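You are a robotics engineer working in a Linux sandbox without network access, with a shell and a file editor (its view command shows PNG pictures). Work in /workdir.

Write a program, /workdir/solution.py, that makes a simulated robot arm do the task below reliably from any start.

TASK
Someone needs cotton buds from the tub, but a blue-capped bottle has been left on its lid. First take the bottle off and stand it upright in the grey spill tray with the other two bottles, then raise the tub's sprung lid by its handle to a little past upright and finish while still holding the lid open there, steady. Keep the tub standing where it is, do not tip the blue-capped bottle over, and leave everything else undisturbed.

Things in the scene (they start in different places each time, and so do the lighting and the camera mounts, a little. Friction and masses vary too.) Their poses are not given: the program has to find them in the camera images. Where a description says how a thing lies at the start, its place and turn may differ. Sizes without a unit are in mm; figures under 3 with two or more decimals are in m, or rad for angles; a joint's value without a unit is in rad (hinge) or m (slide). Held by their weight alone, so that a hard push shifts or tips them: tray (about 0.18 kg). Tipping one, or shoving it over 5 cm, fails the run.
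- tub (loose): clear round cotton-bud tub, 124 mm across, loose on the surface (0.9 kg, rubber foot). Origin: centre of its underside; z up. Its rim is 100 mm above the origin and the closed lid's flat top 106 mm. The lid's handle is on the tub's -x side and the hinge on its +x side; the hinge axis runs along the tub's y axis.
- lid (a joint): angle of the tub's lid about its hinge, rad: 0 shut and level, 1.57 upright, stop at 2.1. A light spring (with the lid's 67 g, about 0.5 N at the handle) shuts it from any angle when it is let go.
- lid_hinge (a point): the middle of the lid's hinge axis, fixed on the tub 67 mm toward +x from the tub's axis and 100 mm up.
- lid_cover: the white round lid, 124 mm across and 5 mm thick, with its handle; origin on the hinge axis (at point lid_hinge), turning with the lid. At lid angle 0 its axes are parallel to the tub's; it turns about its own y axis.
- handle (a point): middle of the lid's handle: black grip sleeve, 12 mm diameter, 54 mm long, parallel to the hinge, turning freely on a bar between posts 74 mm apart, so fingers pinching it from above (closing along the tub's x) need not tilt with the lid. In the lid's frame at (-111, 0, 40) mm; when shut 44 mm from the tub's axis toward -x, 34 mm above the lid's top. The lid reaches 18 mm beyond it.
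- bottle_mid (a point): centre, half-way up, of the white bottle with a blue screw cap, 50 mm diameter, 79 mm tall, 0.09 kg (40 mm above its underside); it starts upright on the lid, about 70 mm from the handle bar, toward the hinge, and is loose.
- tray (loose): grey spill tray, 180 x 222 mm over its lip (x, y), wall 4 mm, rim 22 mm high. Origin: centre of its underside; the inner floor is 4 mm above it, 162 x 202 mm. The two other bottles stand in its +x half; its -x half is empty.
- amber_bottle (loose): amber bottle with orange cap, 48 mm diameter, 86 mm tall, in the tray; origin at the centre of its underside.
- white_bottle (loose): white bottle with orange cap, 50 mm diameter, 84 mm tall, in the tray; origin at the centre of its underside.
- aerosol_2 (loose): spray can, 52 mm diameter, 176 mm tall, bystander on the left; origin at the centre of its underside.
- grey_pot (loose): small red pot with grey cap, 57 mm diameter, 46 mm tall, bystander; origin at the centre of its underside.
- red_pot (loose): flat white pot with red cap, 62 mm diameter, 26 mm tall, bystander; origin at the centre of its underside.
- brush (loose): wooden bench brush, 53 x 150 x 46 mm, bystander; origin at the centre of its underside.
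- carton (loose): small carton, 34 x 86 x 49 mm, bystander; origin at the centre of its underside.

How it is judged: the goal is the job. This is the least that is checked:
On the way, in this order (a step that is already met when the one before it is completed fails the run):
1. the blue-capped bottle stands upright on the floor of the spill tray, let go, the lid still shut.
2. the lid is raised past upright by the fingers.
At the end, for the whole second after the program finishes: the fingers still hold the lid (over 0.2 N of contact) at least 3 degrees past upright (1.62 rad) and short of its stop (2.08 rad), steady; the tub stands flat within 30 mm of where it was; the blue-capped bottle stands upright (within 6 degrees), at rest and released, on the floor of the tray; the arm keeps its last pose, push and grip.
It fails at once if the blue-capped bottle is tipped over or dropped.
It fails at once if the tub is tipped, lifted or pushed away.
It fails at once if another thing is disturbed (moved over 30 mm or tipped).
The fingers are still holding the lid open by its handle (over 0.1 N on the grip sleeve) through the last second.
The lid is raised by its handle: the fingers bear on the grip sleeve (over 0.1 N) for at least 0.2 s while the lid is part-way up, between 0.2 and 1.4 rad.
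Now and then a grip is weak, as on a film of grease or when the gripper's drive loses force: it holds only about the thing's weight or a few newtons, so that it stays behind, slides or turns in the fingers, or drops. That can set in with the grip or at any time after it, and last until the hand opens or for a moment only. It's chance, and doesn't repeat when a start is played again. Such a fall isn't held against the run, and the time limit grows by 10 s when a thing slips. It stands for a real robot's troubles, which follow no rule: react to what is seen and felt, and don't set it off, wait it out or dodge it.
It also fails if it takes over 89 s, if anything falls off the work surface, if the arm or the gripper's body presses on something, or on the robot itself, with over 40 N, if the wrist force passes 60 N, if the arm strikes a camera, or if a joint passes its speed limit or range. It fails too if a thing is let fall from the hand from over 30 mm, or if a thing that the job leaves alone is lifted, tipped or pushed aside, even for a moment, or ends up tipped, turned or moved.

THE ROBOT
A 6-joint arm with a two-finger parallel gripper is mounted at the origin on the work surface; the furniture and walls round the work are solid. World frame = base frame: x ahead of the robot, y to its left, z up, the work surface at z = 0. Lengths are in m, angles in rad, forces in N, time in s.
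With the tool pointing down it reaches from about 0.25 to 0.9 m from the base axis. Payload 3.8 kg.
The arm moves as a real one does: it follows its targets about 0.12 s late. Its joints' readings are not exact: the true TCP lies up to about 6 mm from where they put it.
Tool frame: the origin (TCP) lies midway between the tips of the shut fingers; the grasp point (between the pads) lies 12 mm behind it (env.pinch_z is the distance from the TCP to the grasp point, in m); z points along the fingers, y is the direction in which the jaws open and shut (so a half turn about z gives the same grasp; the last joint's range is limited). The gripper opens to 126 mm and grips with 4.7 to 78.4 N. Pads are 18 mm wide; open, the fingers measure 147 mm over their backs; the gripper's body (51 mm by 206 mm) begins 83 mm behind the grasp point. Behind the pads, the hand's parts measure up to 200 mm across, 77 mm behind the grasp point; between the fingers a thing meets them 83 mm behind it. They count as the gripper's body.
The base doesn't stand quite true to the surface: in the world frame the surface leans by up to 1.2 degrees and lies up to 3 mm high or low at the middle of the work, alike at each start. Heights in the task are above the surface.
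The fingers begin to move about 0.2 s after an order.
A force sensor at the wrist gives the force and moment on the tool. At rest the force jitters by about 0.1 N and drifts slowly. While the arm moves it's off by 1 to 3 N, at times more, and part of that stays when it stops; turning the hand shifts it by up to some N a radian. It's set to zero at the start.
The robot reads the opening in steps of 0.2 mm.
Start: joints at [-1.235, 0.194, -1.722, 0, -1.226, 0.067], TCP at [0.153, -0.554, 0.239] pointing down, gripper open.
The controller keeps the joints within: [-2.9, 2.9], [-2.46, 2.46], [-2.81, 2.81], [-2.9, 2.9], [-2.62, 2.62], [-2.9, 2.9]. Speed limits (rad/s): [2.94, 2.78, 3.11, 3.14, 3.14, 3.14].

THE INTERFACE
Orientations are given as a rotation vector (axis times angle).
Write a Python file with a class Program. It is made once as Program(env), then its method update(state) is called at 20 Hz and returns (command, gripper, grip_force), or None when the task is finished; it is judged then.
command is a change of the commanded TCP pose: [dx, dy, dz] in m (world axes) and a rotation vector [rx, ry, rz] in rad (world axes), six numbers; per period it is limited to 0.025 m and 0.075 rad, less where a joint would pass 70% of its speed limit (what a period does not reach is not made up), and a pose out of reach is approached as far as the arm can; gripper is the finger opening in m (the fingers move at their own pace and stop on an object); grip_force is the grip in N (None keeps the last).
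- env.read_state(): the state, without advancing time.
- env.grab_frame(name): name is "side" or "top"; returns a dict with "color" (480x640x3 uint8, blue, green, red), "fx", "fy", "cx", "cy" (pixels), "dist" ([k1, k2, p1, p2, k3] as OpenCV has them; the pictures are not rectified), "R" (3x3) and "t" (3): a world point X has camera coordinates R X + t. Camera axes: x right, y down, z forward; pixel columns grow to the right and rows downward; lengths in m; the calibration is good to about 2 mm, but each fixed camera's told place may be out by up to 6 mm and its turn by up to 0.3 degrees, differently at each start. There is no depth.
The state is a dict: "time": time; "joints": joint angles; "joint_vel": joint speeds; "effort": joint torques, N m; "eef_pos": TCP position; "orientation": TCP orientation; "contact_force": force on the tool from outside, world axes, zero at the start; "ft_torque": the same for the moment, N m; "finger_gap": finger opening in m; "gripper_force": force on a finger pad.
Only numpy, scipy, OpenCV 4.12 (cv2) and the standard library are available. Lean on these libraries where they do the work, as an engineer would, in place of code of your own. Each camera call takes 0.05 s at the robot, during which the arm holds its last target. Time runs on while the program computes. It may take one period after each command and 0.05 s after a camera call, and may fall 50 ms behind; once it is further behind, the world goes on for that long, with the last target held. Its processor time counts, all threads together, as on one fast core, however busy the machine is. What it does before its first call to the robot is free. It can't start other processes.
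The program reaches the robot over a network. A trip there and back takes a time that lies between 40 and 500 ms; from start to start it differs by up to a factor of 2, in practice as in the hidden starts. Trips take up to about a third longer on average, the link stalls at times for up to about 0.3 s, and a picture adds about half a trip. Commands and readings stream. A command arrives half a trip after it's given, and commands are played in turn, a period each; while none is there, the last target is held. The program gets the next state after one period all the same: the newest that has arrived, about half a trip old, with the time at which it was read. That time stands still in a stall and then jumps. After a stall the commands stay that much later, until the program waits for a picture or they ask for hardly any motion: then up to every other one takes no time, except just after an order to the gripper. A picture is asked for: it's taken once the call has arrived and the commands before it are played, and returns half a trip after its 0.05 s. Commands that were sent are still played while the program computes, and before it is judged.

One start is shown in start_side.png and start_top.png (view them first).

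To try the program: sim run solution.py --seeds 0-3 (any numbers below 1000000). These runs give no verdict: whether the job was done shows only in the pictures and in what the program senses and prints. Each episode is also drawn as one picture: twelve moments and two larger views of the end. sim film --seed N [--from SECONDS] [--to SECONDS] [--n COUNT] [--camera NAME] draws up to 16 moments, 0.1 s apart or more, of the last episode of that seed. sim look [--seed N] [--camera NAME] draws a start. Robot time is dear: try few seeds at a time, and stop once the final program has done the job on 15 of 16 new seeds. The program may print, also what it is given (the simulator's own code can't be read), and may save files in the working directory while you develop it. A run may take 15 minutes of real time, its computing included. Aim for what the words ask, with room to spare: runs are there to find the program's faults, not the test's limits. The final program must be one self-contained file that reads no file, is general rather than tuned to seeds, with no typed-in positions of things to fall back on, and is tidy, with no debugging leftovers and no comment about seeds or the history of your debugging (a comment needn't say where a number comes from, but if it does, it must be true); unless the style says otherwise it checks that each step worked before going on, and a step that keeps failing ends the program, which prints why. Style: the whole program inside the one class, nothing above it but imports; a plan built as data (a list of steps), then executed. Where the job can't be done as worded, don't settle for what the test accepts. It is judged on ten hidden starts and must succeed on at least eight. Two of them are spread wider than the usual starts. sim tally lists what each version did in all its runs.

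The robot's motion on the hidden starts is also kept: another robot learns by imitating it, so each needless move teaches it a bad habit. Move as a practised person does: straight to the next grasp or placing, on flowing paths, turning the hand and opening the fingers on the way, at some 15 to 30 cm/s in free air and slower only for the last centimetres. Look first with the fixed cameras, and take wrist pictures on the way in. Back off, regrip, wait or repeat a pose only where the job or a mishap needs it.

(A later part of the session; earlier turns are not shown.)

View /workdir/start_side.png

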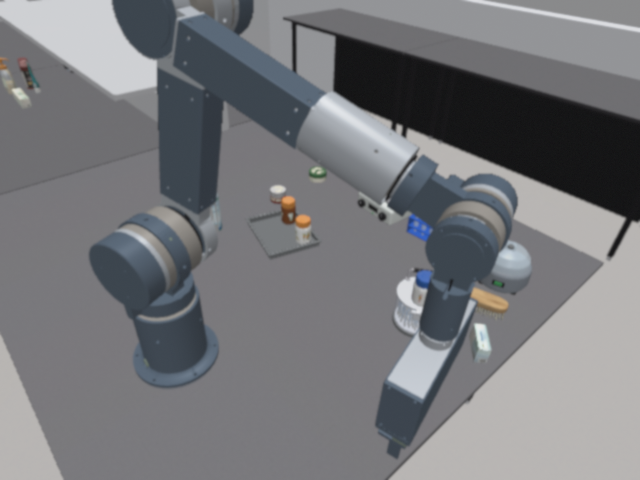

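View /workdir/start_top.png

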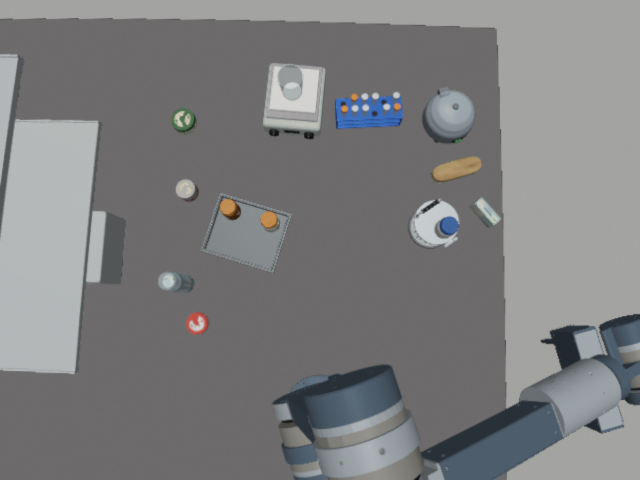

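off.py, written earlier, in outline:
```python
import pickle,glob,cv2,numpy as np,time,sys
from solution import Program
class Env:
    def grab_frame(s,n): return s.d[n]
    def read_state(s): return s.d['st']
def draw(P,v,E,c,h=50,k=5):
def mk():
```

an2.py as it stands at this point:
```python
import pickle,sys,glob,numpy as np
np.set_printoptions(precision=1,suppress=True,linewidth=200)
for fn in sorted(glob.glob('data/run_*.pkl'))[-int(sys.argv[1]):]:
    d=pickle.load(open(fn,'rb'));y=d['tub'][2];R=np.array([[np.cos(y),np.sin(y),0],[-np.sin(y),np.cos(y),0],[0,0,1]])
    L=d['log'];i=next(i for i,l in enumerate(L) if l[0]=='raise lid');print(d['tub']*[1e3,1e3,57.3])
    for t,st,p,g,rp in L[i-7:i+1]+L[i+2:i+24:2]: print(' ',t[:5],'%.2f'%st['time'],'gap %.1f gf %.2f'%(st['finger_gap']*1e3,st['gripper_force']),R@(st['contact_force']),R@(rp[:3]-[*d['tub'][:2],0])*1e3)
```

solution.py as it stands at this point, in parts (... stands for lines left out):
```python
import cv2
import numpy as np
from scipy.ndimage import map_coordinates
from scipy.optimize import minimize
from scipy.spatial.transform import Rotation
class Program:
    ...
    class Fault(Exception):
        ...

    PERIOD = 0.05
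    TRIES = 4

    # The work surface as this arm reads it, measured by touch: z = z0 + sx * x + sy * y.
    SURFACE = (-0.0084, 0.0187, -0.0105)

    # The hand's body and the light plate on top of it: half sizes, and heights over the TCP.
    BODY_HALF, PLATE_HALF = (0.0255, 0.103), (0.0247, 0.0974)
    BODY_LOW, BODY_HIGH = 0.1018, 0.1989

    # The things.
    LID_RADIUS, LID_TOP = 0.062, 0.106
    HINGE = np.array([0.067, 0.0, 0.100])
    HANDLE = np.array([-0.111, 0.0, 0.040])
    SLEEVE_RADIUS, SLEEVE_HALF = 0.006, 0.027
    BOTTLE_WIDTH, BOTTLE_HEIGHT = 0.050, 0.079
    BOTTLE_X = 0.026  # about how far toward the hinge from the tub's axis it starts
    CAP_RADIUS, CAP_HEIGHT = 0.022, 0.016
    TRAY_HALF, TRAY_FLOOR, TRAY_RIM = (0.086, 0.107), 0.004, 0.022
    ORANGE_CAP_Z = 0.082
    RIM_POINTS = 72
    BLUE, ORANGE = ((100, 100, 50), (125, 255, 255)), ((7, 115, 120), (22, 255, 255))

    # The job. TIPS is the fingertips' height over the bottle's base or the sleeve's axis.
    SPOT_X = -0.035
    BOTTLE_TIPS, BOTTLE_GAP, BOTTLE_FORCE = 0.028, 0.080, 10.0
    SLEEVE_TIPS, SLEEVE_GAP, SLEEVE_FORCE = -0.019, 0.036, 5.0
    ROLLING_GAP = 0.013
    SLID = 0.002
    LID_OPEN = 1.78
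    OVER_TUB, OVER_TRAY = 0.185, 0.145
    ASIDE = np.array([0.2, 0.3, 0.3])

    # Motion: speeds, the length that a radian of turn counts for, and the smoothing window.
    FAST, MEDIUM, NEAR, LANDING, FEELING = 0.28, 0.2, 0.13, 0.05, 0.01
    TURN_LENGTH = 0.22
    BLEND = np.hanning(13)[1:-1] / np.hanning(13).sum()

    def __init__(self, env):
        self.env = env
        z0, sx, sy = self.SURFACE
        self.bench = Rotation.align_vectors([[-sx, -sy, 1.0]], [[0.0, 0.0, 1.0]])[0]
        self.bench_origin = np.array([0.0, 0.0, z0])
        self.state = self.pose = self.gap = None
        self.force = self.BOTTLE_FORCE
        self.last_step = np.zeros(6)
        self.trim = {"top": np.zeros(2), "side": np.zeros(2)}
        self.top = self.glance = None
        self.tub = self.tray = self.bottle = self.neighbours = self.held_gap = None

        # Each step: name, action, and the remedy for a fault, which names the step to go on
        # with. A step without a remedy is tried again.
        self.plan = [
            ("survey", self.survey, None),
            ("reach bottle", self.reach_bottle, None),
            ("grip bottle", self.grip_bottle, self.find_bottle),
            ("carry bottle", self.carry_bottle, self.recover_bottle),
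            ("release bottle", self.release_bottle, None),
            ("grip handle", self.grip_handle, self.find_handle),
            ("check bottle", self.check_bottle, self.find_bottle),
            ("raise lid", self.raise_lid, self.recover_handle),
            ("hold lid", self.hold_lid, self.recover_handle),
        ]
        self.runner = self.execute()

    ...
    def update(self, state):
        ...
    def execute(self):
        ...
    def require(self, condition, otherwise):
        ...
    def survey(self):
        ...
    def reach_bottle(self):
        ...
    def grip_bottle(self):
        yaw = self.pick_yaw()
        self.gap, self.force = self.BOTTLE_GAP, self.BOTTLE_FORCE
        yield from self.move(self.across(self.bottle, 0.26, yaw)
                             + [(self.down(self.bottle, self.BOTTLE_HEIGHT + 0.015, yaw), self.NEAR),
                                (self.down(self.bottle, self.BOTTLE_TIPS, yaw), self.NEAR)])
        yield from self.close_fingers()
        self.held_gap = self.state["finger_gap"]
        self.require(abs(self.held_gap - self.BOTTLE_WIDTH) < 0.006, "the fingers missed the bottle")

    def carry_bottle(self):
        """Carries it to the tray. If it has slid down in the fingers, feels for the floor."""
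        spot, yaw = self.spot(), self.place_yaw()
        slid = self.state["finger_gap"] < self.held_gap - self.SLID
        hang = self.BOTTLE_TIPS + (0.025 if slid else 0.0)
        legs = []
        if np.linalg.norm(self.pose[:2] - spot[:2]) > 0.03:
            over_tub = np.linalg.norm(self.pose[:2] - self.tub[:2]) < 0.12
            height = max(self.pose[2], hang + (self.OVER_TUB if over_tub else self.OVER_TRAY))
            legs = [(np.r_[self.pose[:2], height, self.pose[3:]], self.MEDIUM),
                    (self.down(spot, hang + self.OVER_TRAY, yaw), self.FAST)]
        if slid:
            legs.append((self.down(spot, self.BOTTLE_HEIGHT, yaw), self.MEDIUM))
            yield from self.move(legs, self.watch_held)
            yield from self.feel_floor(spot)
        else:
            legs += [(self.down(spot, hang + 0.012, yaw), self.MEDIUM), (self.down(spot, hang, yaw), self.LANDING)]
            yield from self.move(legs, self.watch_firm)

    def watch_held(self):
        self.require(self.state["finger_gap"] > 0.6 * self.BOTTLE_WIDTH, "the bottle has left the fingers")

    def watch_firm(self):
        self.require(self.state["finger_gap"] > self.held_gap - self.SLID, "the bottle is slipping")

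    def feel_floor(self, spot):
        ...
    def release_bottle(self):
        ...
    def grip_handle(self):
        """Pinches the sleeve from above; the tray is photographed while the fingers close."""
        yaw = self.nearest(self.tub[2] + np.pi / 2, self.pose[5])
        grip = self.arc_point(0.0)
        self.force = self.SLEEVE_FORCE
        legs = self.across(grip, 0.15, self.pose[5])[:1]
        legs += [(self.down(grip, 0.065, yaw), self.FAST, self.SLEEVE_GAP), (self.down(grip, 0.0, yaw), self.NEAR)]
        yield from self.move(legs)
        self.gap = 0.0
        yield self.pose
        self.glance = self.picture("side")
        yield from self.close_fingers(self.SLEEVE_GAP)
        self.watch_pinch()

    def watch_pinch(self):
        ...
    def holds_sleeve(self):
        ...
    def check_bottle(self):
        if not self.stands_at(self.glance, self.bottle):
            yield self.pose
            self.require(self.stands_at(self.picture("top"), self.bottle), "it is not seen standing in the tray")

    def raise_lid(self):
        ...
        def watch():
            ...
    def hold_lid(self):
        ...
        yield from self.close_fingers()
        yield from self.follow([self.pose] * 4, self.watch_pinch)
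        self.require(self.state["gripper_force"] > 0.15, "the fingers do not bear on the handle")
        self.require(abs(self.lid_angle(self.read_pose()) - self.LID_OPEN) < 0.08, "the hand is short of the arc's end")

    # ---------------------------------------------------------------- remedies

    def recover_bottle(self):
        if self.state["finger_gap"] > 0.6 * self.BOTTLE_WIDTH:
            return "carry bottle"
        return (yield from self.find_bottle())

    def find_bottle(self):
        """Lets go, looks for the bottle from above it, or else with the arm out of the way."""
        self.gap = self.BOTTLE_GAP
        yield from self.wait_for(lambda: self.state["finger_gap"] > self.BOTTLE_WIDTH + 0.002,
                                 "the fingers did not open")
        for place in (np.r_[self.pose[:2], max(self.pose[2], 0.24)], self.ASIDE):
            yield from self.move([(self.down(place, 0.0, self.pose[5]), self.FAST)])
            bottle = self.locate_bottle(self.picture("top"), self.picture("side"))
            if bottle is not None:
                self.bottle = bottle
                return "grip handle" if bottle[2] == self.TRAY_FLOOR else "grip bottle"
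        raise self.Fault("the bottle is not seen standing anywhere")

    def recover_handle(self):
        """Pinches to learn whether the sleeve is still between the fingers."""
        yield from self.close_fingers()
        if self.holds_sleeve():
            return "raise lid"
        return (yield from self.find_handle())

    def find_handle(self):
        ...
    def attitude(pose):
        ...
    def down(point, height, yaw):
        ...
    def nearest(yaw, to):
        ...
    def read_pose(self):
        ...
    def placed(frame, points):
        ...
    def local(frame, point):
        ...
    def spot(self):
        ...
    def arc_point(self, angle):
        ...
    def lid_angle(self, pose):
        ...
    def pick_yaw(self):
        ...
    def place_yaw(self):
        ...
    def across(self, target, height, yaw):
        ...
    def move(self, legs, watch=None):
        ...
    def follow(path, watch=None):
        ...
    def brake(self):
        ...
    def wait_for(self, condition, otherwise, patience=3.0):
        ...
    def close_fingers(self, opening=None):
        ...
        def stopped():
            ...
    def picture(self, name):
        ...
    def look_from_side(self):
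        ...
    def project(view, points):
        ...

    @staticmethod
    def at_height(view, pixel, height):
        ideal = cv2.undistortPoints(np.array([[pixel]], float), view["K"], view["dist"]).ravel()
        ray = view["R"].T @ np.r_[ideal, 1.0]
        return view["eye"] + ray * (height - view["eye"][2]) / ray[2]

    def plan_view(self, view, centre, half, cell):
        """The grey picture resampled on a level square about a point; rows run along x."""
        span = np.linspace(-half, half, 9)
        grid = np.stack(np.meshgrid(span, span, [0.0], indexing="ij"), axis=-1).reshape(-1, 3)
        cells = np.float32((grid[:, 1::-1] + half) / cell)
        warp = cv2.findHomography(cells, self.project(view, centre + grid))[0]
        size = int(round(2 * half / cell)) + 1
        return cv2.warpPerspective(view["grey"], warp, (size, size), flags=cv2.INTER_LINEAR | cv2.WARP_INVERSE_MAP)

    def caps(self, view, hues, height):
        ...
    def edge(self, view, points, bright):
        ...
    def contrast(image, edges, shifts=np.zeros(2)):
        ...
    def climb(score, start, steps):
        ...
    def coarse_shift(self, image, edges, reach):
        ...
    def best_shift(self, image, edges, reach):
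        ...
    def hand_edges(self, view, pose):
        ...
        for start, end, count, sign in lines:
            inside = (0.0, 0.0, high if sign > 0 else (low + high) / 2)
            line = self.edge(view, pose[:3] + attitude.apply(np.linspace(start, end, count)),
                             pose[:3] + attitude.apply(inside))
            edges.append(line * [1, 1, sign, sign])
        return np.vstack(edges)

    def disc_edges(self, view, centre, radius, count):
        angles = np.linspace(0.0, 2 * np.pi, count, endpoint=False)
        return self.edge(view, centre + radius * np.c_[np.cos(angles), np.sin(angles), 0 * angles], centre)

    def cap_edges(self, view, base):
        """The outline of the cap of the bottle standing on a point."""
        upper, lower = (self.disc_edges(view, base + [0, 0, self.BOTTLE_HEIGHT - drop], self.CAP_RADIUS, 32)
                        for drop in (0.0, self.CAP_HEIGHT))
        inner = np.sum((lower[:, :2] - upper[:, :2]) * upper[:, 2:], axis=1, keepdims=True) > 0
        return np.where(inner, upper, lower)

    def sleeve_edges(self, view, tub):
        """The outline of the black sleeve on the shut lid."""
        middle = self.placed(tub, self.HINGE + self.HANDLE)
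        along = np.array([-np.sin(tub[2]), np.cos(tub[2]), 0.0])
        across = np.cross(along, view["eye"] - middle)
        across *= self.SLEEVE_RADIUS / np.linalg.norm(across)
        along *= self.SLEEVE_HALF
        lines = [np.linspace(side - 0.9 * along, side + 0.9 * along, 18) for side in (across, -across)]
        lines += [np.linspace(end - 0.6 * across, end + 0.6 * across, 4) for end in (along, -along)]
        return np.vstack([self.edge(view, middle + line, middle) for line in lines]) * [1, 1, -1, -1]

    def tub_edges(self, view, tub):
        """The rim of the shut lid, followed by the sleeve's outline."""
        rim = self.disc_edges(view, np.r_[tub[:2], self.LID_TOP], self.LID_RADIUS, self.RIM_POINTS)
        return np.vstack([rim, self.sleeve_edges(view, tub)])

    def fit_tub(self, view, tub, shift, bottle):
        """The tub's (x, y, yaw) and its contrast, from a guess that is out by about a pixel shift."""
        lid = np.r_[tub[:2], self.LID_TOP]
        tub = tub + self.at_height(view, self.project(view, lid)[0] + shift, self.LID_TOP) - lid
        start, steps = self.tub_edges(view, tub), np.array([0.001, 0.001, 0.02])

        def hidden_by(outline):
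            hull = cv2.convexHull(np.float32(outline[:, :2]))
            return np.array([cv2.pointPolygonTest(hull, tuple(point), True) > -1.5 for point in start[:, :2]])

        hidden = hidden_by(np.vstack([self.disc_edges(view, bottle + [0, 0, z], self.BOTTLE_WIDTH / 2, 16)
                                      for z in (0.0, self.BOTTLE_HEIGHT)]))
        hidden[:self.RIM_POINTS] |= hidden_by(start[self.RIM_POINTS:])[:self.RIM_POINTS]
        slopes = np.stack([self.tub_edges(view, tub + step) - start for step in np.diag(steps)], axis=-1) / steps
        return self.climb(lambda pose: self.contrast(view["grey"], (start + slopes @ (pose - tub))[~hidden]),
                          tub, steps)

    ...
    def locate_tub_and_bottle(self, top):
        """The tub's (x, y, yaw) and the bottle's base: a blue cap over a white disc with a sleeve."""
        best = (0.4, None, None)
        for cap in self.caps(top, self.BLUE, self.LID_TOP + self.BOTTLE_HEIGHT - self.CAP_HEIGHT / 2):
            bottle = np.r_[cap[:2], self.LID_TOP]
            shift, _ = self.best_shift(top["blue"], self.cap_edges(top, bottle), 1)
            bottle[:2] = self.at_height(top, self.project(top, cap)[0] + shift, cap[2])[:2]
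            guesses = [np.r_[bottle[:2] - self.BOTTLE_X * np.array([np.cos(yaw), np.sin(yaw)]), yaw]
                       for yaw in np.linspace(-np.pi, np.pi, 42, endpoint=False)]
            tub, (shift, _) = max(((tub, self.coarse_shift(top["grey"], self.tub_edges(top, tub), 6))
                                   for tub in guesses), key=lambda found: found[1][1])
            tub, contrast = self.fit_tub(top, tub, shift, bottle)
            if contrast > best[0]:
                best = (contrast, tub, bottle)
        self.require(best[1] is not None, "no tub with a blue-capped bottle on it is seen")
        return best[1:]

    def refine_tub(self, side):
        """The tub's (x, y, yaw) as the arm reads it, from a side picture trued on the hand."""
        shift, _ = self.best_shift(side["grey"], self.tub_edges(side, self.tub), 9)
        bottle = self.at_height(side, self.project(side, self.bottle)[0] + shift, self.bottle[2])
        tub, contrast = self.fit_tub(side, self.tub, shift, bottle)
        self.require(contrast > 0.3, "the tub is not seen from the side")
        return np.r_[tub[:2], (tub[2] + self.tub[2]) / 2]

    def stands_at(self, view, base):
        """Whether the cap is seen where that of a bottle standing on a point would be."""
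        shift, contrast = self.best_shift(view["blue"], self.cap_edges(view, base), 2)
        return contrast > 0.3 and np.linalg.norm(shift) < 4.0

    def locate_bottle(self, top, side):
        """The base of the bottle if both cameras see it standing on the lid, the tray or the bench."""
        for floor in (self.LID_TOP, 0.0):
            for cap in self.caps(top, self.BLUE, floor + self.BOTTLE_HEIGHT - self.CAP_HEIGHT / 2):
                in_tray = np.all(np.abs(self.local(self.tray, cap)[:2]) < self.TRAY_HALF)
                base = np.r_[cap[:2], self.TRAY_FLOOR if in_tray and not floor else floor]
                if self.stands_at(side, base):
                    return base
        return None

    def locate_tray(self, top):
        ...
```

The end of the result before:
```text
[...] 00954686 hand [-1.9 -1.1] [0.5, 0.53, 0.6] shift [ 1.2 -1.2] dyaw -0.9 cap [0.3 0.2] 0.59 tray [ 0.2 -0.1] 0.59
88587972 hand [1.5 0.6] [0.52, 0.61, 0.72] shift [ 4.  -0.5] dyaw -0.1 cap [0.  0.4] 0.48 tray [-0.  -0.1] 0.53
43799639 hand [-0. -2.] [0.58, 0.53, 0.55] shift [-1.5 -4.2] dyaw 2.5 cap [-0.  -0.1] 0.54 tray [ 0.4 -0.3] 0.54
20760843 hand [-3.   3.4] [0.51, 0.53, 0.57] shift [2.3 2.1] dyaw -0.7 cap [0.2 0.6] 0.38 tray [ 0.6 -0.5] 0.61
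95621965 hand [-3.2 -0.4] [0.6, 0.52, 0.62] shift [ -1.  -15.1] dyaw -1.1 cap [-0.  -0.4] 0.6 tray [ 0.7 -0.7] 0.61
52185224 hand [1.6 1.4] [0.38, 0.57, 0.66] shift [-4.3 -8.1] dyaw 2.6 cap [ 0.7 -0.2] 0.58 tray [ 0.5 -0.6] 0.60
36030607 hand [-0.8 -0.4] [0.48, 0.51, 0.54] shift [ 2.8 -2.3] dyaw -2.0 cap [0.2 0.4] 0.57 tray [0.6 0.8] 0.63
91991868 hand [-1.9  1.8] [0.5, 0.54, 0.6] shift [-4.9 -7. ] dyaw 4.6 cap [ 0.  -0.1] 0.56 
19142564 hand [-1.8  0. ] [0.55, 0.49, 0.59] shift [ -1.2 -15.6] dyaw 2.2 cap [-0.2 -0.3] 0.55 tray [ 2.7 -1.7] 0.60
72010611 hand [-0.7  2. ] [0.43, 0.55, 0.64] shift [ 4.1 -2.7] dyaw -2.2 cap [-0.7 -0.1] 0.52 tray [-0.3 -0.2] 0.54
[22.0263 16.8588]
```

```bash
cd /workdir; python3 - <<'E'
s=open('solution.py').read()
a=s.index("    def disc_edges");b=s.index("    def sleeve_edges")
s=s[:a]+'''    def drum_edges(self, view, top, radius, depth, count):
        """The outline of a bright upright cylinder, given the middle of its top."""
        angles = np.linspace(0.0, 2 * np.pi, count, endpoint=False)
        ring = radius * np.c_[np.cos(angles), np.sin(angles), np.zeros(count)]
        upper, lower = (self.edge(view, centre + ring, centre) for centre in (top, top - [0.0, 0.0, depth]))
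        far = np.sum((lower[:, :2] - upper[:, :2]) * upper[:, 2:], axis=1, keepdims=True) > 0
        return np.where(far, upper, lower)

    def cap_edges(self, view, base):
        """The outline of the cap of the bottle standing on a point."""
        return self.drum_edges(view, base + [0.0, 0.0, self.BOTTLE_HEIGHT], self.CAP_RADIUS, self.CAP_HEIGHT, 32)

'''+s[b:]
s=s.replace("self.disc_edges(view, np.r_[tub[:2], self.LID_TOP], self.LID_RADIUS, self.RIM_POINTS)","self.drum_edges(view, np.r_[tub[:2], self.LID_TOP], self.LID_RADIUS, self.LID_EDGE, self.RIM_POINTS)")
s=s.replace('''hidden_by(np.vstack([self.disc_edges(view, bottle + [0, 0, z], self.BOTTLE_WIDTH / 2, 16)
                                      for z in (0.0, self.BOTTLE_HEIGHT)]))''','''hidden_by(self.drum_edges(view, bottle + [0.0, 0.0, self.BOTTLE_HEIGHT],
                                           self.BOTTLE_WIDTH / 2, self.BOTTLE_HEIGHT, 24))''')
s=s.replace("    LID_RADIUS, LID_TOP = 0.062, 0.106\n","    LID_RADIUS, LID_TOP = 0.062, 0.106\n    LID_EDGE = 0.002  # how much of the lid's side shows as white as its top\n")
s=s.replace("CAP_HEIGHT = 0.022, 0.016","CAP_HEIGHT = 0.022, 0.017")
open('solution.py','w').write(s)
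E
cat > cal.py <<'E'
from off import *
def run(g):
    try:
        while 1: next(g)
    except StopIteration as x: return x.value
D=[pickle.load(open(fn,'rb')) for fn in sorted(glob.glob('data/run_*.pkl'))]
for edge in (.0005,.002,.0035,.005):
  Program.LID_EDGE=edge;dy=[];E=[];sc=[]
  for k,d in enumerate(D):
    e,P=mk();pics=d['pics'];e.d=pics[0];P.state=e.d['st'];P.pose=P.read_pose();P.tub,P.bottle=P.locate_tub_and_bottle(P.picture('top'))
    e.d=pics[1];P.state=e.d['st'];P.pose=P.read_pose();v=run(P.look_from_side());tub=P.refine_tub(v);dy.append(np.degrees(2*(tub[2]-P.tub[2])));sc.append(P.sc[-1])
    if 1<=k<11:
        y=tub[2];u=np.array([np.cos(y),np.sin(y),0]);L=[l for l in d['log'] if l[0]=='grip handle']
        i=next(i for i,l in enumerate(L) if l[1]['gripper_force']>.15)
        F=u@(np.mean([l[1]['contact_force'] for l in L[i+1:i+4]],0)-np.mean([l[1]['contact_force'] for l in L[i-5:i-1]],0))
        off=-np.sign(F)*(L[i][1]['finger_gap']*1e3-11.8)/2
        az=np.arctan2(tub[1]+.75,tub[0]+.25)
        E.append((off-(u@(L[i][4][:3]-[*tub[:2],0])*1e3+44),np.cos(y-az),np.sin(y-az)))
  E=np.array(E);A=np.c_[E[:,1:],np.ones(len(E))];c=np.linalg.lstsq(A,E[:,0],rcond=None)[0]
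  print(edge,'score %.3f dyaw rms %.2f max %.1f'%(np.mean(sc),np.sqrt(np.mean(np.square(dy))),np.abs(dy).max()),'err',E[:,0].round(1),'depth,lat,const',c.round(2),'res %.2f'%np.std(E[:,0]-A@c))
E
python3 cal.py
```

```text
0.0005 score 0.612 dyaw rms 1.90 max 4.4 err [ 1.1 -2.6  1.6  0.9  0.9  0.7  0.3 -1.7 -0.1 -0.7] depth,lat,const [0.63 0.87 0.21] res 1.08
0.002 score 0.614 dyaw rms 1.57 max 3.6 err [ 1.2 -2.6  1.9  1.3  1.2 -0.4  0.1 -1.5  0.3 -0.5] depth,lat,const [1.41 0.9  0.16] res 1.03
0.0035 score 0.611 dyaw rms 1.38 max 3.3 err [ 1.3 -2.6  2.2  1.8  1.5 -1.4 -0.2 -1.3  0.6 -0.4] depth,lat,const [2.16 0.93 0.13] res 1.00
0.005 score 0.602 dyaw rms 1.42 max 3.1 err [ 1.5 -2.6  2.5  2.3  1.8 -2.4 -0.4 -1.   0.9 -0.3] depth,lat,const [2.93 1.   0.12] res 0.98
```

```bash
cd /workdir; python3 - <<'E'
s=open('solution.py').read()
def rep(a,b):
    global s
    assert s.count(a)==1,a
    s=s.replace(a,b)
rep("LID_EDGE = 0.002 ","LID_EDGE = 0.0035 ")
rep("0.1018, 0.1989","0.1002, 0.1973")
rep("    # The hand's body and the light plate on top of it: half sizes, and heights over the TCP.","    # The hand's body and its light top plate as the side camera sees them: half sizes, and\n    # heights over the TCP.")
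rep("-0.019, 0.036, 5.0","-0.019, 0.042, 5.0")
rep("    SLID = 0.002\n","    BODY_GAP, CAP_GAP = 0.046, 0.030  # the least finger gaps on the bottle's body and on its cap\n")
rep("self.neighbours = self.held_gap = None","self.neighbours = None")
rep('''        self.held_gap = self.state["finger_gap"]
        self.require(abs(self.held_gap - self.BOTTLE_WIDTH) < 0.006, "the fingers missed the bottle")''','''        self.require(self.CAP_GAP < self.state["finger_gap"] < self.BOTTLE_WIDTH + 0.004,
                     "the fingers missed the bottle")''')
rep('slid = self.state["finger_gap"] < self.held_gap - self.SLID','slid = self.state["finger_gap"] < self.BODY_GAP')
rep('> self.held_gap - self.SLID,','> self.BODY_GAP,')
s=s.replace("> 0.6 * self.BOTTLE_WIDTH","> self.CAP_GAP")
rep("yaw = self.nearest(self.tub[2] + np.pi / 2, self.pose[5])\n        grip = self.arc_point(0.0)\n",
    "grip = self.arc_point(0.0)\n        # Leaning toward the arm's own bearing keeps the last joint within its range.\n        yaw = self.nearest(self.tub[2] + np.pi / 2, (self.pose[5] + np.arctan2(grip[1], grip[0])) / 2)\n")
rep("ASIDE = np.array([0.2, 0.3, 0.3])","ASIDE = np.array([0.2, 0.3, 0.3, 0.0, 0.0, 0.0])  # leaves both cameras a clear view")
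a=s.index("    def find_bottle");b=s.index("    def recover_handle")
s=s[:a]+'''    def find_bottle(self):
        """Lets go and looks for the bottle from where the hand is, or else with the arm out of the way."""
        self.gap = self.BOTTLE_GAP
        yield from self.follow([self.pose] * 3)
        for pose in (np.r_[self.pose[:2], max(self.pose[2], 0.21), self.pose[3:]], self.ASIDE):
            yield from self.move([(pose, self.FAST)])
            side = self.picture("side")
            bottle = self.standing_near(side, self.bottle)
            if bottle is None:
                bottle = self.locate_bottle(self.picture("top"), side)
            if bottle is not None:
                self.bottle = bottle
                return "grip handle" if np.isclose(bottle[2], self.TRAY_FLOOR) else "grip bottle"
        raise self.Fault("the bottle is not seen standing anywhere; it may have fallen over")

'''+s[b:]
a=s.index("    def stands_at");b=s.index("    def locate_bottle")
s=s[:a]+'''    def standing_near(self, view, base):
        """The bottle's base, if its cap shows it standing within a few pixels of a point."""
        shift, contrast = self.best_shift(view["blue"], self.cap_edges(view, base), 4)
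        if contrast < 0.35:
            return None
        cap = base + [0.0, 0.0, self.BOTTLE_HEIGHT]
        return base + self.displacement(view, cap, shift)

'''+s[b:]
rep("if self.stands_at(side, base):","if self.standing_near(side, base) is not None:")
rep('''        if not self.stands_at(self.glance, self.bottle):
            yield self.pose
            self.require(self.stands_at(self.picture("top"), self.bottle), "it is not seen standing in the tray")
''','''        if self.standing_near(self.glance, self.bottle) is None:
            yield self.pose
            self.require(self.standing_near(self.picture("top"), self.bottle) is not None,
                         "the bottle is not seen standing in the tray")
''')
rep('''    def plan_view(''','''    def displacement(self, view, point, shift):
        """The level move of a point that shifts it by so many pixels."""
        return self.at_height(view, self.project(view, point)[0] + shift, point[2]) - point

    def plan_view(''')
rep('''        lid = np.r_[tub[:2], self.LID_TOP]
        tub = tub + self.at_height(view, self.project(view, lid)[0] + shift, self.LID_TOP) - lid
''','''        tub = tub + self.displacement(view, np.r_[tub[:2], self.LID_TOP], shift)
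''')
rep("bottle[:2] = self.at_height(top, self.project(top, cap)[0] + shift, cap[2])[:2]","bottle += self.displacement(top, cap, shift)")
rep("bottle = self.at_height(side, self.project(side, self.bottle)[0] + shift, self.bottle[2])","bottle = self.bottle + self.displacement(side, self.bottle, shift)")
rep('("reach bottle", self.reach_bottle, None)','("reach bottle", self.reach_bottle, self.rely_on_top_camera)')
rep('''    def recover_bottle(self):
''','''    def rely_on_top_camera(self):
        """The open fingers leave room for the top camera's error, and each grip is checked."""
        yield self.pose
        return "grip bottle"

    def recover_bottle(self):
''')
open('solution.py','w').write(s)
E
cat solution.py; awk 'length>120' solution.py
```

```text
import cv2
import numpy as np
from scipy.ndimage import map_coordinates
from scipy.optimize import minimize
from scipy.spatial.transform import Rotation


class Program:
    """Stands the blue-capped bottle in the spill tray, then opens the tub's lid and holds it.

    All geometry is in the bench frame: the base frame levelled to the work surface.
    A hand pose is (x, y, z, tilt x, tilt y, yaw); the jaws close across the yaw direction.
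    The top camera gives the layout. The side camera, trued on the hand itself, gives the
    last millimetres.
    """

    class Fault(Exception):
        """A step did not work."""

    PERIOD = 0.05
    TRIES = 4

    # The work surface as this arm reads it, measured by touch: z = z0 + sx * x + sy * y.
    SURFACE = (-0.0084, 0.0187, -0.0105)

    # The hand's body and its light top plate as the side camera sees them: half sizes, and
    # heights over the TCP.
    BODY_HALF, PLATE_HALF = (0.0255, 0.103), (0.0247, 0.0974)
    BODY_LOW, BODY_HIGH = 0.1002, 0.1973

    # The things.
    LID_RADIUS, LID_TOP = 0.062, 0.106
    LID_EDGE = 0.0035  # how much of the lid's side shows as white as its top
    HINGE = np.array([0.067, 0.0, 0.100])
    HANDLE = np.array([-0.111, 0.0, 0.040])
    SLEEVE_RADIUS, SLEEVE_HALF = 0.006, 0.027
    BOTTLE_WIDTH, BOTTLE_HEIGHT = 0.050, 0.079
    BOTTLE_X = 0.026  # about how far toward the hinge from the tub's axis it starts
    CAP_RADIUS, CAP_HEIGHT = 0.022, 0.017
    TRAY_HALF, TRAY_FLOOR, TRAY_RIM = (0.086, 0.107), 0.004, 0.022
    ORANGE_CAP_Z = 0.082
    RIM_POINTS = 72
    BLUE, ORANGE = ((100, 100, 50), (125, 255, 255)), ((7, 115, 120), (22, 255, 255))

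    # The job. TIPS is the fingertips' height over the bottle's base or the sleeve's axis.
    SPOT_X = -0.035
    BOTTLE_TIPS, BOTTLE_GAP, BOTTLE_FORCE = 0.028, 0.080, 10.0
    SLEEVE_TIPS, SLEEVE_GAP, SLEEVE_FORCE = -0.019, 0.042, 5.0
    ROLLING_GAP = 0.013
    BODY_GAP, CAP_GAP = 0.046, 0.030  # the least finger gaps on the bottle's body and on its cap
    LID_OPEN = 1.78
    OVER_TUB, OVER_TRAY = 0.185, 0.145
    ASIDE = np.array([0.2, 0.3, 0.3, 0.0, 0.0, 0.0])  # leaves both cameras a clear view

    # Motion: speeds, the length that a radian of turn counts for, and the smoothing window.
    FAST, MEDIUM, NEAR, LANDING, FEELING = 0.28, 0.2, 0.13, 0.05, 0.01
    TURN_LENGTH = 0.22
    BLEND = np.hanning(13)[1:-1] / np.hanning(13).sum()

    def __init__(self, env):
        self.env = env
        z0, sx, sy = self.SURFACE
        self.bench = Rotation.align_vectors([[-sx, -sy, 1.0]], [[0.0, 0.0, 1.0]])[0]
        self.bench_origin = np.array([0.0, 0.0, z0])
        self.state = self.pose = self.gap = None
        self.force = self.BOTTLE_FORCE
        self.last_step = np.zeros(6)
        self.trim = {"top": np.zeros(2), "side": np.zeros(2)}
        self.top = self.glance = None
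        self.tub = self.tray = self.bottle = self.neighbours = None

        # Each step: name, action, and the remedy for a fault, which names the step to go on
        # with. A step without a remedy is tried again.
        self.plan = [
            ("survey", self.survey, None),
            ("reach bottle", self.reach_bottle, self.rely_on_top_camera),
            ("grip bottle", self.grip_bottle, self.find_bottle),
            ("carry bottle", self.carry_bottle, self.recover_bottle),
            ("release bottle", self.release_bottle, None),
            ("grip handle", self.grip_handle, self.find_handle),
            ("check bottle", self.check_bottle, self.find_bottle),
            ("raise lid", self.raise_lid, self.recover_handle),
            ("hold lid", self.hold_lid, self.recover_handle),
        ]
        self.runner = self.execute()

    # ---------------------------------------------------------------- running the plan

    def update(self, state):
        self.state = state
        if self.pose is None:
            self.pose, self.gap = self.read_pose(), state["finger_gap"]
        target = next(self.runner, None)
        if target is None:
            return None
        shift = self.bench.apply(target[:3] - self.pose[:3])
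        turn = self.bench.apply((self.attitude(target) * self.attitude(self.pose).inv()).as_rotvec())
        self.last_step, self.pose = target - self.pose, target.copy()
        return np.r_[shift, turn], self.gap, self.force

    def execute(self):
        """Runs the plan, yielding one target pose per period."""
        names = [step[0] for step in self.plan]
        faults = dict.fromkeys(names, 0)
        index = 0
        while index < len(self.plan):
            name, action, remedy = self.plan[index]
            try:
                yield from action()
                index += 1
                continue
            except self.Fault as fault:
                faults[name] += 1
                print(f"{self.state['time']:.1f} s, {name}: {fault}")
            yield from self.brake()
            try:
                self.require(faults[name] < self.TRIES, f"'{name}' failed {self.TRIES} times")
                if remedy:
                    index = names.index((yield from remedy()))
            except self.Fault as fault:
                print(f"Stopped: {fault}.")
                return
        print("Done: the bottle stands in the tray and the lid is held open.")

    def require(self, condition, otherwise):
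        if not condition:
            raise self.Fault(otherwise)

    # ---------------------------------------------------------------- the steps

    def survey(self):
        yield self.pose
        self.top = self.picture("top")
        self.tub, self.bottle = self.locate_tub_and_bottle(self.top)
        self.tray, self.neighbours = self.locate_tray(self.top)

    def reach_bottle(self):
        """Pauses just over the bottle, where one side picture shows both the hand and the tub."""
        self.gap = self.BOTTLE_GAP
        yield from self.move([(self.down(self.bottle, self.BOTTLE_HEIGHT + 0.035, self.pick_yaw()), self.FAST)])
        side = yield from self.look_from_side()
        tub = self.refine_tub(side)
        seen, true = (np.r_[pose[:2], self.LID_TOP] for pose in (self.tub, tub))
        self.trim["top"] = (self.project(self.top, seen) - self.project(self.top, true))[0]
        self.tub = tub
        self.bottle, self.tray, self.neighbours = (place + true - seen
                                                   for place in (self.bottle, self.tray, self.neighbours))

    def grip_bottle(self):
        yaw = self.pick_yaw()
        self.gap, self.force = self.BOTTLE_GAP, self.BOTTLE_FORCE
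        yield from self.move(self.across(self.bottle, 0.26, yaw)
                             + [(self.down(self.bottle, self.BOTTLE_HEIGHT + 0.015, yaw), self.NEAR),
                                (self.down(self.bottle, self.BOTTLE_TIPS, yaw), self.NEAR)])
        yield from self.close_fingers()
        self.require(self.CAP_GAP < self.state["finger_gap"] < self.BOTTLE_WIDTH + 0.004,
                     "the fingers missed the bottle")

    def carry_bottle(self):
        """Carries it to the tray. If it has slid down in the fingers, feels for the floor."""
        spot, yaw = self.spot(), self.place_yaw()
        slid = self.state["finger_gap"] < self.BODY_GAP
        hang = self.BOTTLE_TIPS + (0.025 if slid else 0.0)
        legs = []
        if np.linalg.norm(self.pose[:2] - spot[:2]) > 0.03:
            over_tub = np.linalg.norm(self.pose[:2] - self.tub[:2]) < 0.12
            height = max(self.pose[2], hang + (self.OVER_TUB if over_tub else self.OVER_TRAY))
            legs = [(np.r_[self.pose[:2], height, self.pose[3:]], self.MEDIUM),
                    (self.down(spot, hang + self.OVER_TRAY, yaw), self.FAST)]
        if slid:
            legs.append((self.down(spot, self.BOTTLE_HEIGHT, yaw), self.MEDIUM))
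            yield from self.move(legs, self.watch_held)
            yield from self.feel_floor(spot)
        else:
            legs += [(self.down(spot, hang + 0.012, yaw), self.MEDIUM), (self.down(spot, hang, yaw), self.LANDING)]
            yield from self.move(legs, self.watch_firm)

    def watch_held(self):
        self.require(self.state["finger_gap"] > self.CAP_GAP, "the bottle has left the fingers")

    def watch_firm(self):
        self.require(self.state["finger_gap"] > self.BODY_GAP, "the bottle is slipping")

    def feel_floor(self, spot):
        yield from self.follow([self.pose] * 8, self.watch_held)
        free = self.state["contact_force"][2]
        while self.state["contact_force"][2] < free + 3.0 and self.pose[2] > spot[2] + self.BOTTLE_TIPS:
            yield from self.follow([self.pose - [0, 0, self.FEELING * self.PERIOD, 0, 0, 0]], self.watch_held)

    def release_bottle(self):
        self.gap = self.BOTTLE_GAP
        yield from self.wait_for(lambda: self.state["finger_gap"] > self.BOTTLE_WIDTH + 0.002,
                                 "the fingers did not open")
        self.bottle = self.spot()

    def grip_handle(self):
        """Pinches the sleeve from above; the tray is photographed while the fingers close."""
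        grip = self.arc_point(0.0)
        # Leaning toward the arm's own bearing keeps the last joint within its range.
        yaw = self.nearest(self.tub[2] + np.pi / 2, (self.pose[5] + np.arctan2(grip[1], grip[0])) / 2)
        self.force = self.SLEEVE_FORCE
        legs = self.across(grip, 0.15, self.pose[5])[:1]
        legs += [(self.down(grip, 0.065, yaw), self.FAST, self.SLEEVE_GAP), (self.down(grip, 0.0, yaw), self.NEAR)]
        yield from self.move(legs)
        self.gap = 0.0
        yield self.pose
        self.glance = self.picture("side")
        yield from self.close_fingers(self.SLEEVE_GAP)
        self.watch_pinch()

    def watch_pinch(self):
        self.require(self.holds_sleeve(), "the handle is not between the fingers")

    def holds_sleeve(self):
        return abs(self.state["finger_gap"] - 2 * self.SLEEVE_RADIUS) < 0.004

    def check_bottle(self):
        if self.standing_near(self.glance, self.bottle) is None:
            yield self.pose
            self.require(self.standing_near(self.picture("top"), self.bottle) is not None,
                         "the bottle is not seen standing in the tray")

    def raise_lid(self):
        """Follows the handle's arc with the pinch eased, so that the sleeve can roll on a pad.

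        A firm pinch would pass each millimetre of path error on to the tub and rock it.
        """
        bearing = [self.state["time"]]

        def watch():
            if self.state["gripper_force"] > 0.05 or self.lid_angle(self.read_pose()) < 0.15:
                bearing.append(self.state["time"])
            self.require(self.state["time"] - bearing[-1] < 0.5, "the lid no longer bears on the fingers")

        self.gap = self.ROLLING_GAP
        yield from self.follow([self.pose] * 2)
        angles = np.linspace(self.lid_angle(self.pose), self.LID_OPEN, 40)[1:]
        speeds = np.interp(angles, [0.0, 0.4], [self.LANDING, self.NEAR])
        yield from self.move([(self.down(self.arc_point(angle), 0.0, self.pose[5]), speed)
                              for angle, speed in zip(angles, speeds)], watch)

    def hold_lid(self):
        yield from self.follow([self.pose] * 2)
        yield from self.close_fingers()
        yield from self.follow([self.pose] * 4, self.watch_pinch)
        self.require(self.state["gripper_force"] > 0.15, "the fingers do not bear on the handle")
        self.require(abs(self.lid_angle(self.read_pose()) - self.LID_OPEN) < 0.08, "the hand is short of the arc's end")

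    # ---------------------------------------------------------------- remedies

    def rely_on_top_camera(self):
        """The open fingers leave room for the top camera's error, and each grip is checked."""
        yield self.pose
        return "grip bottle"

    def recover_bottle(self):
        if self.state["finger_gap"] > self.CAP_GAP:
            return "carry bottle"
        return (yield from self.find_bottle())

    def find_bottle(self):
        """Lets go and looks for the bottle from where the hand is, or else with the arm out of the way."""
        self.gap = self.BOTTLE_GAP
        yield from self.follow([self.pose] * 3)
        for pose in (np.r_[self.pose[:2], max(self.pose[2], 0.21), self.pose[3:]], self.ASIDE):
            yield from self.move([(pose, self.FAST)])
            side = self.picture("side")
            bottle = self.standing_near(side, self.bottle)
            if bottle is None:
                bottle = self.locate_bottle(self.picture("top"), side)
            if bottle is not None:
                self.bottle = bottle
                return "grip handle" if np.isclose(bottle[2], self.TRAY_FLOOR) else "grip bottle"
        raise self.Fault("the bottle is not seen standing anywhere; it may have fallen over")

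    def recover_handle(self):
        """Pinches to learn whether the sleeve is still between the fingers."""
        yield from self.close_fingers()
        if self.holds_sleeve():
            return "raise lid"
        return (yield from self.find_handle())

    def find_handle(self):
        """Lets go and measures the tub afresh from over its handle."""
        self.gap = self.SLEEVE_GAP
        over = self.down(self.arc_point(0.0), 0.09, self.pose[5])
        yield from self.move([(np.r_[self.pose[:2], max(self.pose[2], over[2]), self.pose[3:]], self.NEAR),
                              (over, self.MEDIUM)])
        side = yield from self.look_from_side()
        self.tub = self.refine_tub(side)
        return "grip handle"

    # ---------------------------------------------------------------- geometry

    @staticmethod
    def attitude(pose):
        return Rotation.from_rotvec([pose[3], pose[4], 0.0]) * Rotation.from_euler("xz", [np.pi, pose[5]])

    @staticmethod
    def down(point, height, yaw):
        """The pose that points straight down with the fingertips at a height over a point."""
        return np.array([point[0], point[1], point[2] + height, 0.0, 0.0, yaw])

    @staticmethod
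    def nearest(yaw, to):
        """The same grasp as yaw, by half turns, that is nearest to another yaw."""
        return yaw + np.pi * np.round((to - yaw) / np.pi)

    def read_pose(self):
        attitude = self.bench.inv() * Rotation.from_rotvec(self.state["orientation"])
        tilt = Rotation.align_vectors([attitude.apply([0, 0, 1])], [[0, 0, -1]])[0]
        x_axis = (tilt.inv() * attitude).apply([1, 0, 0])
        yaw = np.arctan2(x_axis[1], x_axis[0])
        return np.r_[self.bench.inv().apply(self.state["eef_pos"] - self.bench_origin),
                     tilt.as_rotvec()[:2], yaw if self.pose is None else self.nearest(yaw, self.pose[5])]

    @staticmethod
    def placed(frame, points):
        """Bench coordinates of points given in the frame of a thing at (x, y, yaw)."""
        return Rotation.from_rotvec([0.0, 0.0, frame[2]]).apply(points) + [frame[0], frame[1], 0.0]

    @staticmethod
    def local(frame, point):
        """The inverse of `placed`."""
< truncated lines 325-382 >
...       for column in poses.T])
        gaps = {int(knot) + 2 * half: leg[2] for knot, leg in zip(knots, legs) if len(leg) > 2}
        for tick, pose in enumerate(path):
            self.gap = gaps.get(tick, self.gap)
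            yield from self.follow([pose], watch)

    @staticmethod
    def follow(path, watch=None):
        for pose in path:
            yield pose
            if watch:
                watch()

    def brake(self):
        step = self.last_step
        for share in (0.8, 0.6, 0.4, 0.2, 0.0):
            yield self.pose + share * step

    def wait_for(self, condition, otherwise, patience=3.0):
        deadline = self.state["time"] + patience
        while not condition():
            self.require(self.state["time"] < deadline, otherwise)
            yield self.pose

    def close_fingers(self, opening=None):
        """Closes from an opening (the last one ordered, if none is given) until the fingers rest."""
        opening, self.gap = opening or self.gap, 0.0
        readings = {}

        def stopped():
            readings[self.state["time"]] = self.state["finger_gap"]
            recent = list(readings.values())[-3:]
            closing = recent[-1] < 0.94 * opening or self.state["gripper_force"] > 0.6 * self.force
            return closing and len(recent) == 3 and np.ptp(recent) < 0.0005

        yield from self.wait_for(stopped, "the fingers did not close")

    # ---------------------------------------------------------------- cameras

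    def picture(self, name):
        """A picture, with its camera's pose in the bench frame."""
        frame = self.env.grab_frame(name)
        self.state = self.env.read_state()
        rotation = frame["R"] @ self.bench.as_matrix()
        offset = frame["t"] + frame["R"] @ self.bench_origin
        color = frame["color"].astype(np.float32)
        cx, cy = self.trim[name] + [frame["cx"], frame["cy"]]
        return {"color": frame["color"], "grey": color.mean(axis=2), "blue": color[..., 0] - color[..., 2],
                "K": np.array([[frame["fx"], 0, cx], [0, frame["fy"], cy], [0, 0, 1]]),
                "dist": frame["dist"], "R": rotation, "t": offset, "eye": -rotation.T @ offset}

    def look_from_side(self):
        """A side picture of the resting hand, with the calibration shifted to agree with the arm."""
        yield from self.follow([self.pose] * 2)
        side = self.picture("side")
        self.pose[:3] = self.read_pose()[:3]
        edges = self.hand_edges(side, self.read_pose())
        shift, contrast = self.best_shift(side["grey"], edges, 9)
        self.require(contrast > 0.25, "the hand is not seen from the side")
        side["K"][:2, 2] += shift
        self.trim["side"] += shift
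        return side

    @staticmethod
    def project(view, points):
        points = np.ascontiguousarray(points, float).reshape(-1, 3)
        return cv2.projectPoints(points, view["R"], view["t"], view["K"], view["dist"])[0].reshape(-1, 2)

    @staticmethod
    def at_height(view, pixel, height):
        ideal = cv2.undistortPoints(np.array([[pixel]], float), view["K"], view["dist"]).ravel()
        ray = view["R"].T @ np.r_[ideal, 1.0]
        return view["eye"] + ray * (height - view["eye"][2]) / ray[2]

    def displacement(self, view, point, shift):
        """The level move of a point that shifts it by so many pixels."""
        return self.at_height(view, self.project(view, point)[0] + shift, point[2]) - point

    def plan_view(self, view, centre, half, cell):
        """The grey picture resampled on a level square about a point; rows run along x."""
        span = np.linspace(-half, half, 9)
        grid = np.stack(np.meshgrid(span, span, [0.0], indexing="ij"), axis=-1).reshape(-1, 3)
        cells = np.float32((grid[:, 1::-1] + half) / cell)
        warp = cv2.findHomography(cells, self.project(view, centre + grid))[0]
        size = int(round(2 * half / cell)) + 1
        return cv2.warpPerspective(view["grey"], warp, (size, size), flags=cv2.INTER_LINEAR | cv2.WARP_INVERSE_MAP)

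    def caps(self, view, hues, height):
        """Places of the round blobs of a colour that are the size of a bottle cap at a height."""
        mask = cv2.inRange(cv2.cvtColor(view["color"], cv2.COLOR_BGR2HSV), *hues)
        _, _, stats, centres = cv2.connectedComponentsWithStats(mask)
        found = []
        for (_, _, width, depth, area), centre in zip(stats[1:], centres[1:]):
            point = self.at_height(view, centre, height)
            scale = np.linalg.norm(point - view["eye"]) / view["K"][0, 0]
            if 0.032 < min(width, depth) * scale and max(width, depth) * scale < 0.066 and area > 0.55 * width * depth:
                found.append(point)
        return found

    # ---------------------------------------------------------------- fitting outlines

    def edge(self, view, points, bright):
        """Pixels of a 3-D curve, and unit normals that point to the side where `bright` lies."""
        pixels = self.project(view, points)
        normals = np.gradient(pixels, axis=0)[:, ::-1] * [-1, 1]
        normals /= np.linalg.norm(normals, axis=1, keepdims=True)
        side = np.sum(normals * (self.project(view, bright) - pixels), axis=1, keepdims=True)
        return np.hstack([pixels, normals * np.sign(side)])

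    @staticmethod
    def contrast(image, edges, shifts=np.zeros(2)):
        """How well edges, moved by each of some shifts, lie on steps in the image (-1 to 1)."""
        pixels = edges[:, :2] + np.asarray(shifts, float)[..., None, :]
        bright, dark = (map_coordinates(image, np.moveaxis(pixels + sign * edges[:, 2:], -1, 0)[::-1],
                                        order=2, prefilter=False) for sign in (0.6, -0.6))
        return np.tanh((bright - dark) / 50.0).mean(axis=-1)

    @staticmethod
    def climb(score, start, steps):
        """The local maximum of a score, and its value."""
        simplex = np.vstack([np.zeros(len(steps)), np.eye(len(steps))])
        best = minimize(lambda u: -score(start + u * steps), simplex[0], method="Nelder-Mead",
                        options={"initial_simplex": simplex, "xatol": 0.03, "fatol": 1.0})
        return start + best.x * steps, -best.fun

    def coarse_shift(self, image, edges, reach):
        """The shift in whole pixels, up to `reach`, that fits edges best, and their contrast there."""
        grid = np.mgrid[-reach:reach + 1, -reach:reach + 1].reshape(2, -1).T
        contrasts = self.contrast(image, edges[::2], grid)
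        return grid[np.argmax(contrasts)], contrasts.max()

    def best_shift(self, image, edges, reach):
        """The same, to a fraction of a pixel."""
        start, _ = self.coarse_shift(image, edges, reach)
        return self.climb(lambda shift: self.contrast(image, edges, shift), start, np.array([0.5, 0.5]))

    def hand_edges(self, view, pose):
        """The near edges of the hand's light top plate and of its dark body."""
        attitude = self.attitude(pose)
        eye = attitude.inv().apply(view["eye"] - pose[:3])
        (a, b), (pa, pb) = np.sign(eye[:2]) * self.BODY_HALF, np.sign(eye[:2]) * self.PLATE_HALF
        low, high = -self.BODY_LOW, -self.BODY_HIGH
        lines = [((pa, -0.9 * pb, high), (pa, 0.9 * pb, high), 30, 1),
                 ((-0.7 * pa, pb, high), (0.7 * pa, pb, high), 10, 1),
                 ((a, -b, low - 0.01), (a, -b, high + 0.01), 12, -1),
                 ((-a, b, low - 0.01), (-a, b, high + 0.01), 12, -1),
                 ((a, -0.9 * b, low), (a, 0.9 * b, low), 20, -1),
                 ((-0.8 * a, b, low), (0.8 * a, b, low), 8, -1)]
        edges = []
        for start, end, count, sign in lines:
            inside = (0.0, 0.0, high if sign > 0 else (low + high) / 2)
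            line = self.edge(view, pose[:3] + attitude.apply(np.linspace(start, end, count)),
                             pose[:3] + attitude.apply(inside))
            edges.append(line * [1, 1, sign, sign])
        return np.vstack(edges)

    def drum_edges(self, view, top, radius, depth, count):
        """The outline of a bright upright cylinder, given the middle of its top."""
        angles = np.linspace(0.0, 2 * np.pi, count, endpoint=False)
        ring = radius * np.c_[np.cos(angles), np.sin(angles), np.zeros(count)]
        upper, lower = (self.edge(view, centre + ring, centre) for centre in (top, top - [0.0, 0.0, depth]))
        far = np.sum((lower[:, :2] - upper[:, :2]) * upper[:, 2:], axis=1, keepdims=True) > 0
        return np.where(far, upper, lower)

    def cap_edges(self, view, base):
        """The outline of the cap of the bottle standing on a point."""
        return self.drum_edges(view, base + [0.0, 0.0, self.BOTTLE_HEIGHT], self.CAP_RADIUS, self.CAP_HEIGHT, 32)

    def sleeve_edges(self, view, tub):
        """The outline of the black sleeve on the shut lid."""
        middle = self.placed(tub, self.HINGE + self.HANDLE)
        along = np.array([-np.sin(tub[2]), np.cos(tub[2]), 0.0])
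        across = np.cross(along, view["eye"] - middle)
        across *= self.SLEEVE_RADIUS / np.linalg.norm(across)
        along *= self.SLEEVE_HALF
        lines = [np.linspace(side - 0.9 * along, side + 0.9 * along, 18) for side in (across, -across)]
        lines += [np.linspace(end - 0.6 * across, end + 0.6 * across, 4) for end in (along, -along)]
        return np.vstack([self.edge(view, middle + line, middle) for line in lines]) * [1, 1, -1, -1]

    def tub_edges(self, view, tub):
        """The rim of the shut lid, followed by the sleeve's outline."""
        rim = self.drum_edges(view, np.r_[tub[:2], self.LID_TOP], self.LID_RADIUS, self.LID_EDGE, self.RIM_POINTS)
        return np.vstack([rim, self.sleeve_edges(view, tub)])

    def fit_tub(self, view, tub, shift, bottle):
        """The tub's (x, y, yaw) and its contrast, from a guess that is out by about a pixel shift."""
        tub = tub + self.displacement(view, np.r_[tub[:2], self.LID_TOP], shift)
        start, steps = self.tub_edges(view, tub), np.array([0.001, 0.001, 0.02])

        def hidden_by(outline):
            hull = cv2.convexHull(np.float32(outline[:, :2]))
            return np.array([cv2.pointPolygonTest(hull, tuple(point), True) > -1.5 for point in start[:, :2]])

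        hidden = hidden_by(self.drum_edges(view, bottle + [0.0, 0.0, self.BOTTLE_HEIGHT],
                                           self.BOTTLE_WIDTH / 2, self.BOTTLE_HEIGHT, 24))
        hidden[:self.RIM_POINTS] |= hidden_by(start[self.RIM_POINTS:])[:self.RIM_POINTS]
        slopes = np.stack([self.tub_edges(view, tub + step) - start for step in np.diag(steps)], axis=-1) / steps
        return self.climb(lambda pose: self.contrast(view["grey"], (start + slopes @ (pose - tub))[~hidden]),
                          tub, steps)

    # ---------------------------------------------------------------- finding the things

    def locate_tub_and_bottle(self, top):
        """The tub's (x, y, yaw) and the bottle's base: a blue cap over a white disc with a sleeve."""
        best = (0.4, None, None)
        for cap in self.caps(top, self.BLUE, self.LID_TOP + self.BOTTLE_HEIGHT - self.CAP_HEIGHT / 2):
            bottle = np.r_[cap[:2], self.LID_TOP]
            shift, _ = self.best_shift(top["blue"], self.cap_edges(top, bottle), 1)
            bottle += self.displacement(top, cap, shift)
            guesses = [np.r_[bottle[:2] - self.BOTTLE_X * np.array([np.cos(yaw), np.sin(yaw)]), yaw]
                       for yaw in np.linspace(-np.pi, np.pi, 42, endpoint=False)]
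            tub, (shift, _) = max(((tub, self.coarse_shift(top["grey"], self.tub_edges(top, tub), 6))
                                   for tub in guesses), key=lambda found: found[1][1])
            tub, contrast = self.fit_tub(top, tub, shift, bottle)
            if contrast > best[0]:
                best = (contrast, tub, bottle)
        self.require(best[1] is not None, "no tub with a blue-capped bottle on it is seen")
        return best[1:]

    def refine_tub(self, side):
        """The tub's (x, y, yaw) as the arm reads it, from a side picture trued on the hand."""
        shift, _ = self.best_shift(side["grey"], self.tub_edges(side, self.tub), 9)
        bottle = self.bottle + self.displacement(side, self.bottle, shift)
        tub, contrast = self.fit_tub(side, self.tub, shift, bottle)
        self.require(contrast > 0.3, "the tub is not seen from the side")
        return np.r_[tub[:2], (tub[2] + self.tub[2]) / 2]

    def standing_near(self, view, base):
        """The bottle's base, if its cap shows it standing within a few pixels of a point."""
        shift, contrast = self.best_shift(view["blue"], self.cap_edges(view, base), 4)
        if contrast < 0.35:
            return None
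        cap = base + [0.0, 0.0, self.BOTTLE_HEIGHT]
        return base + self.displacement(view, cap, shift)

    def locate_bottle(self, top, side):
        """The base of the bottle if both cameras see it standing on the lid, the tray or the bench."""
        for floor in (self.LID_TOP, 0.0):
            for cap in self.caps(top, self.BLUE, floor + self.BOTTLE_HEIGHT - self.CAP_HEIGHT / 2):
                in_tray = np.all(np.abs(self.local(self.tray, cap)[:2]) < self.TRAY_HALF)
                base = np.r_[cap[:2], self.TRAY_FLOOR if in_tray and not floor else floor]
                if self.standing_near(side, base) is not None:
                    return base
        return None

    def locate_tray(self, top):
        """The tray's (x, y, yaw), found by its rim, and the two orange caps in its +x half."""
        caps = self.caps(top, self.ORANGE, self.ORANGE_CAP_Z)
        pairs = [np.array([a, b]) for i, a in enumerate(caps) for b in caps[:i] if np.linalg.norm(a - b) < 0.18]
        half, reach, cell = 0.24, 0.15, 0.003
        size = int(round(2 * reach / cell)) + 1
        best = (0.25, None, None, None)
        for pair in pairs:
            middle = pair.mean(axis=0)
            grey = self.plan_view(top, np.r_[middle[:2], self.TRAY_RIM], half, cell)
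            ridges = cv2.morphologyEx(grey, cv2.MORPH_GRADIENT, np.ones((3, 3), np.uint8)).clip(0, 20)
            for yaw in np.arange(0.0, np.pi, 0.05):
                box = ((reach / cell, reach / cell), tuple(2 * np.array(self.TRAY_HALF[::-1]) / cell), -np.degrees(yaw))
                rim = cv2.polylines(np.zeros((size, size), np.float32), [np.int32(cv2.boxPoints(box) * 16)],
                                    True, 1.0, 3, shift=4)
                _, match, _, (column, row) = cv2.minMaxLoc(cv2.matchTemplate(ridges, rim, cv2.TM_CCOEFF_NORMED))
                if match > best[0]:
                    best = (match, middle[:2] + np.array([row, column]) * cell + reach - half, yaw, pair)
        _, centre, yaw, pair = best
        self.require(centre is not None, "no tray with two orange-capped bottles is seen")
        turned = self.local(np.r_[centre, yaw], pair.mean(axis=0))[0] < 0
        return np.r_[centre, yaw - np.pi * turned], pair
```

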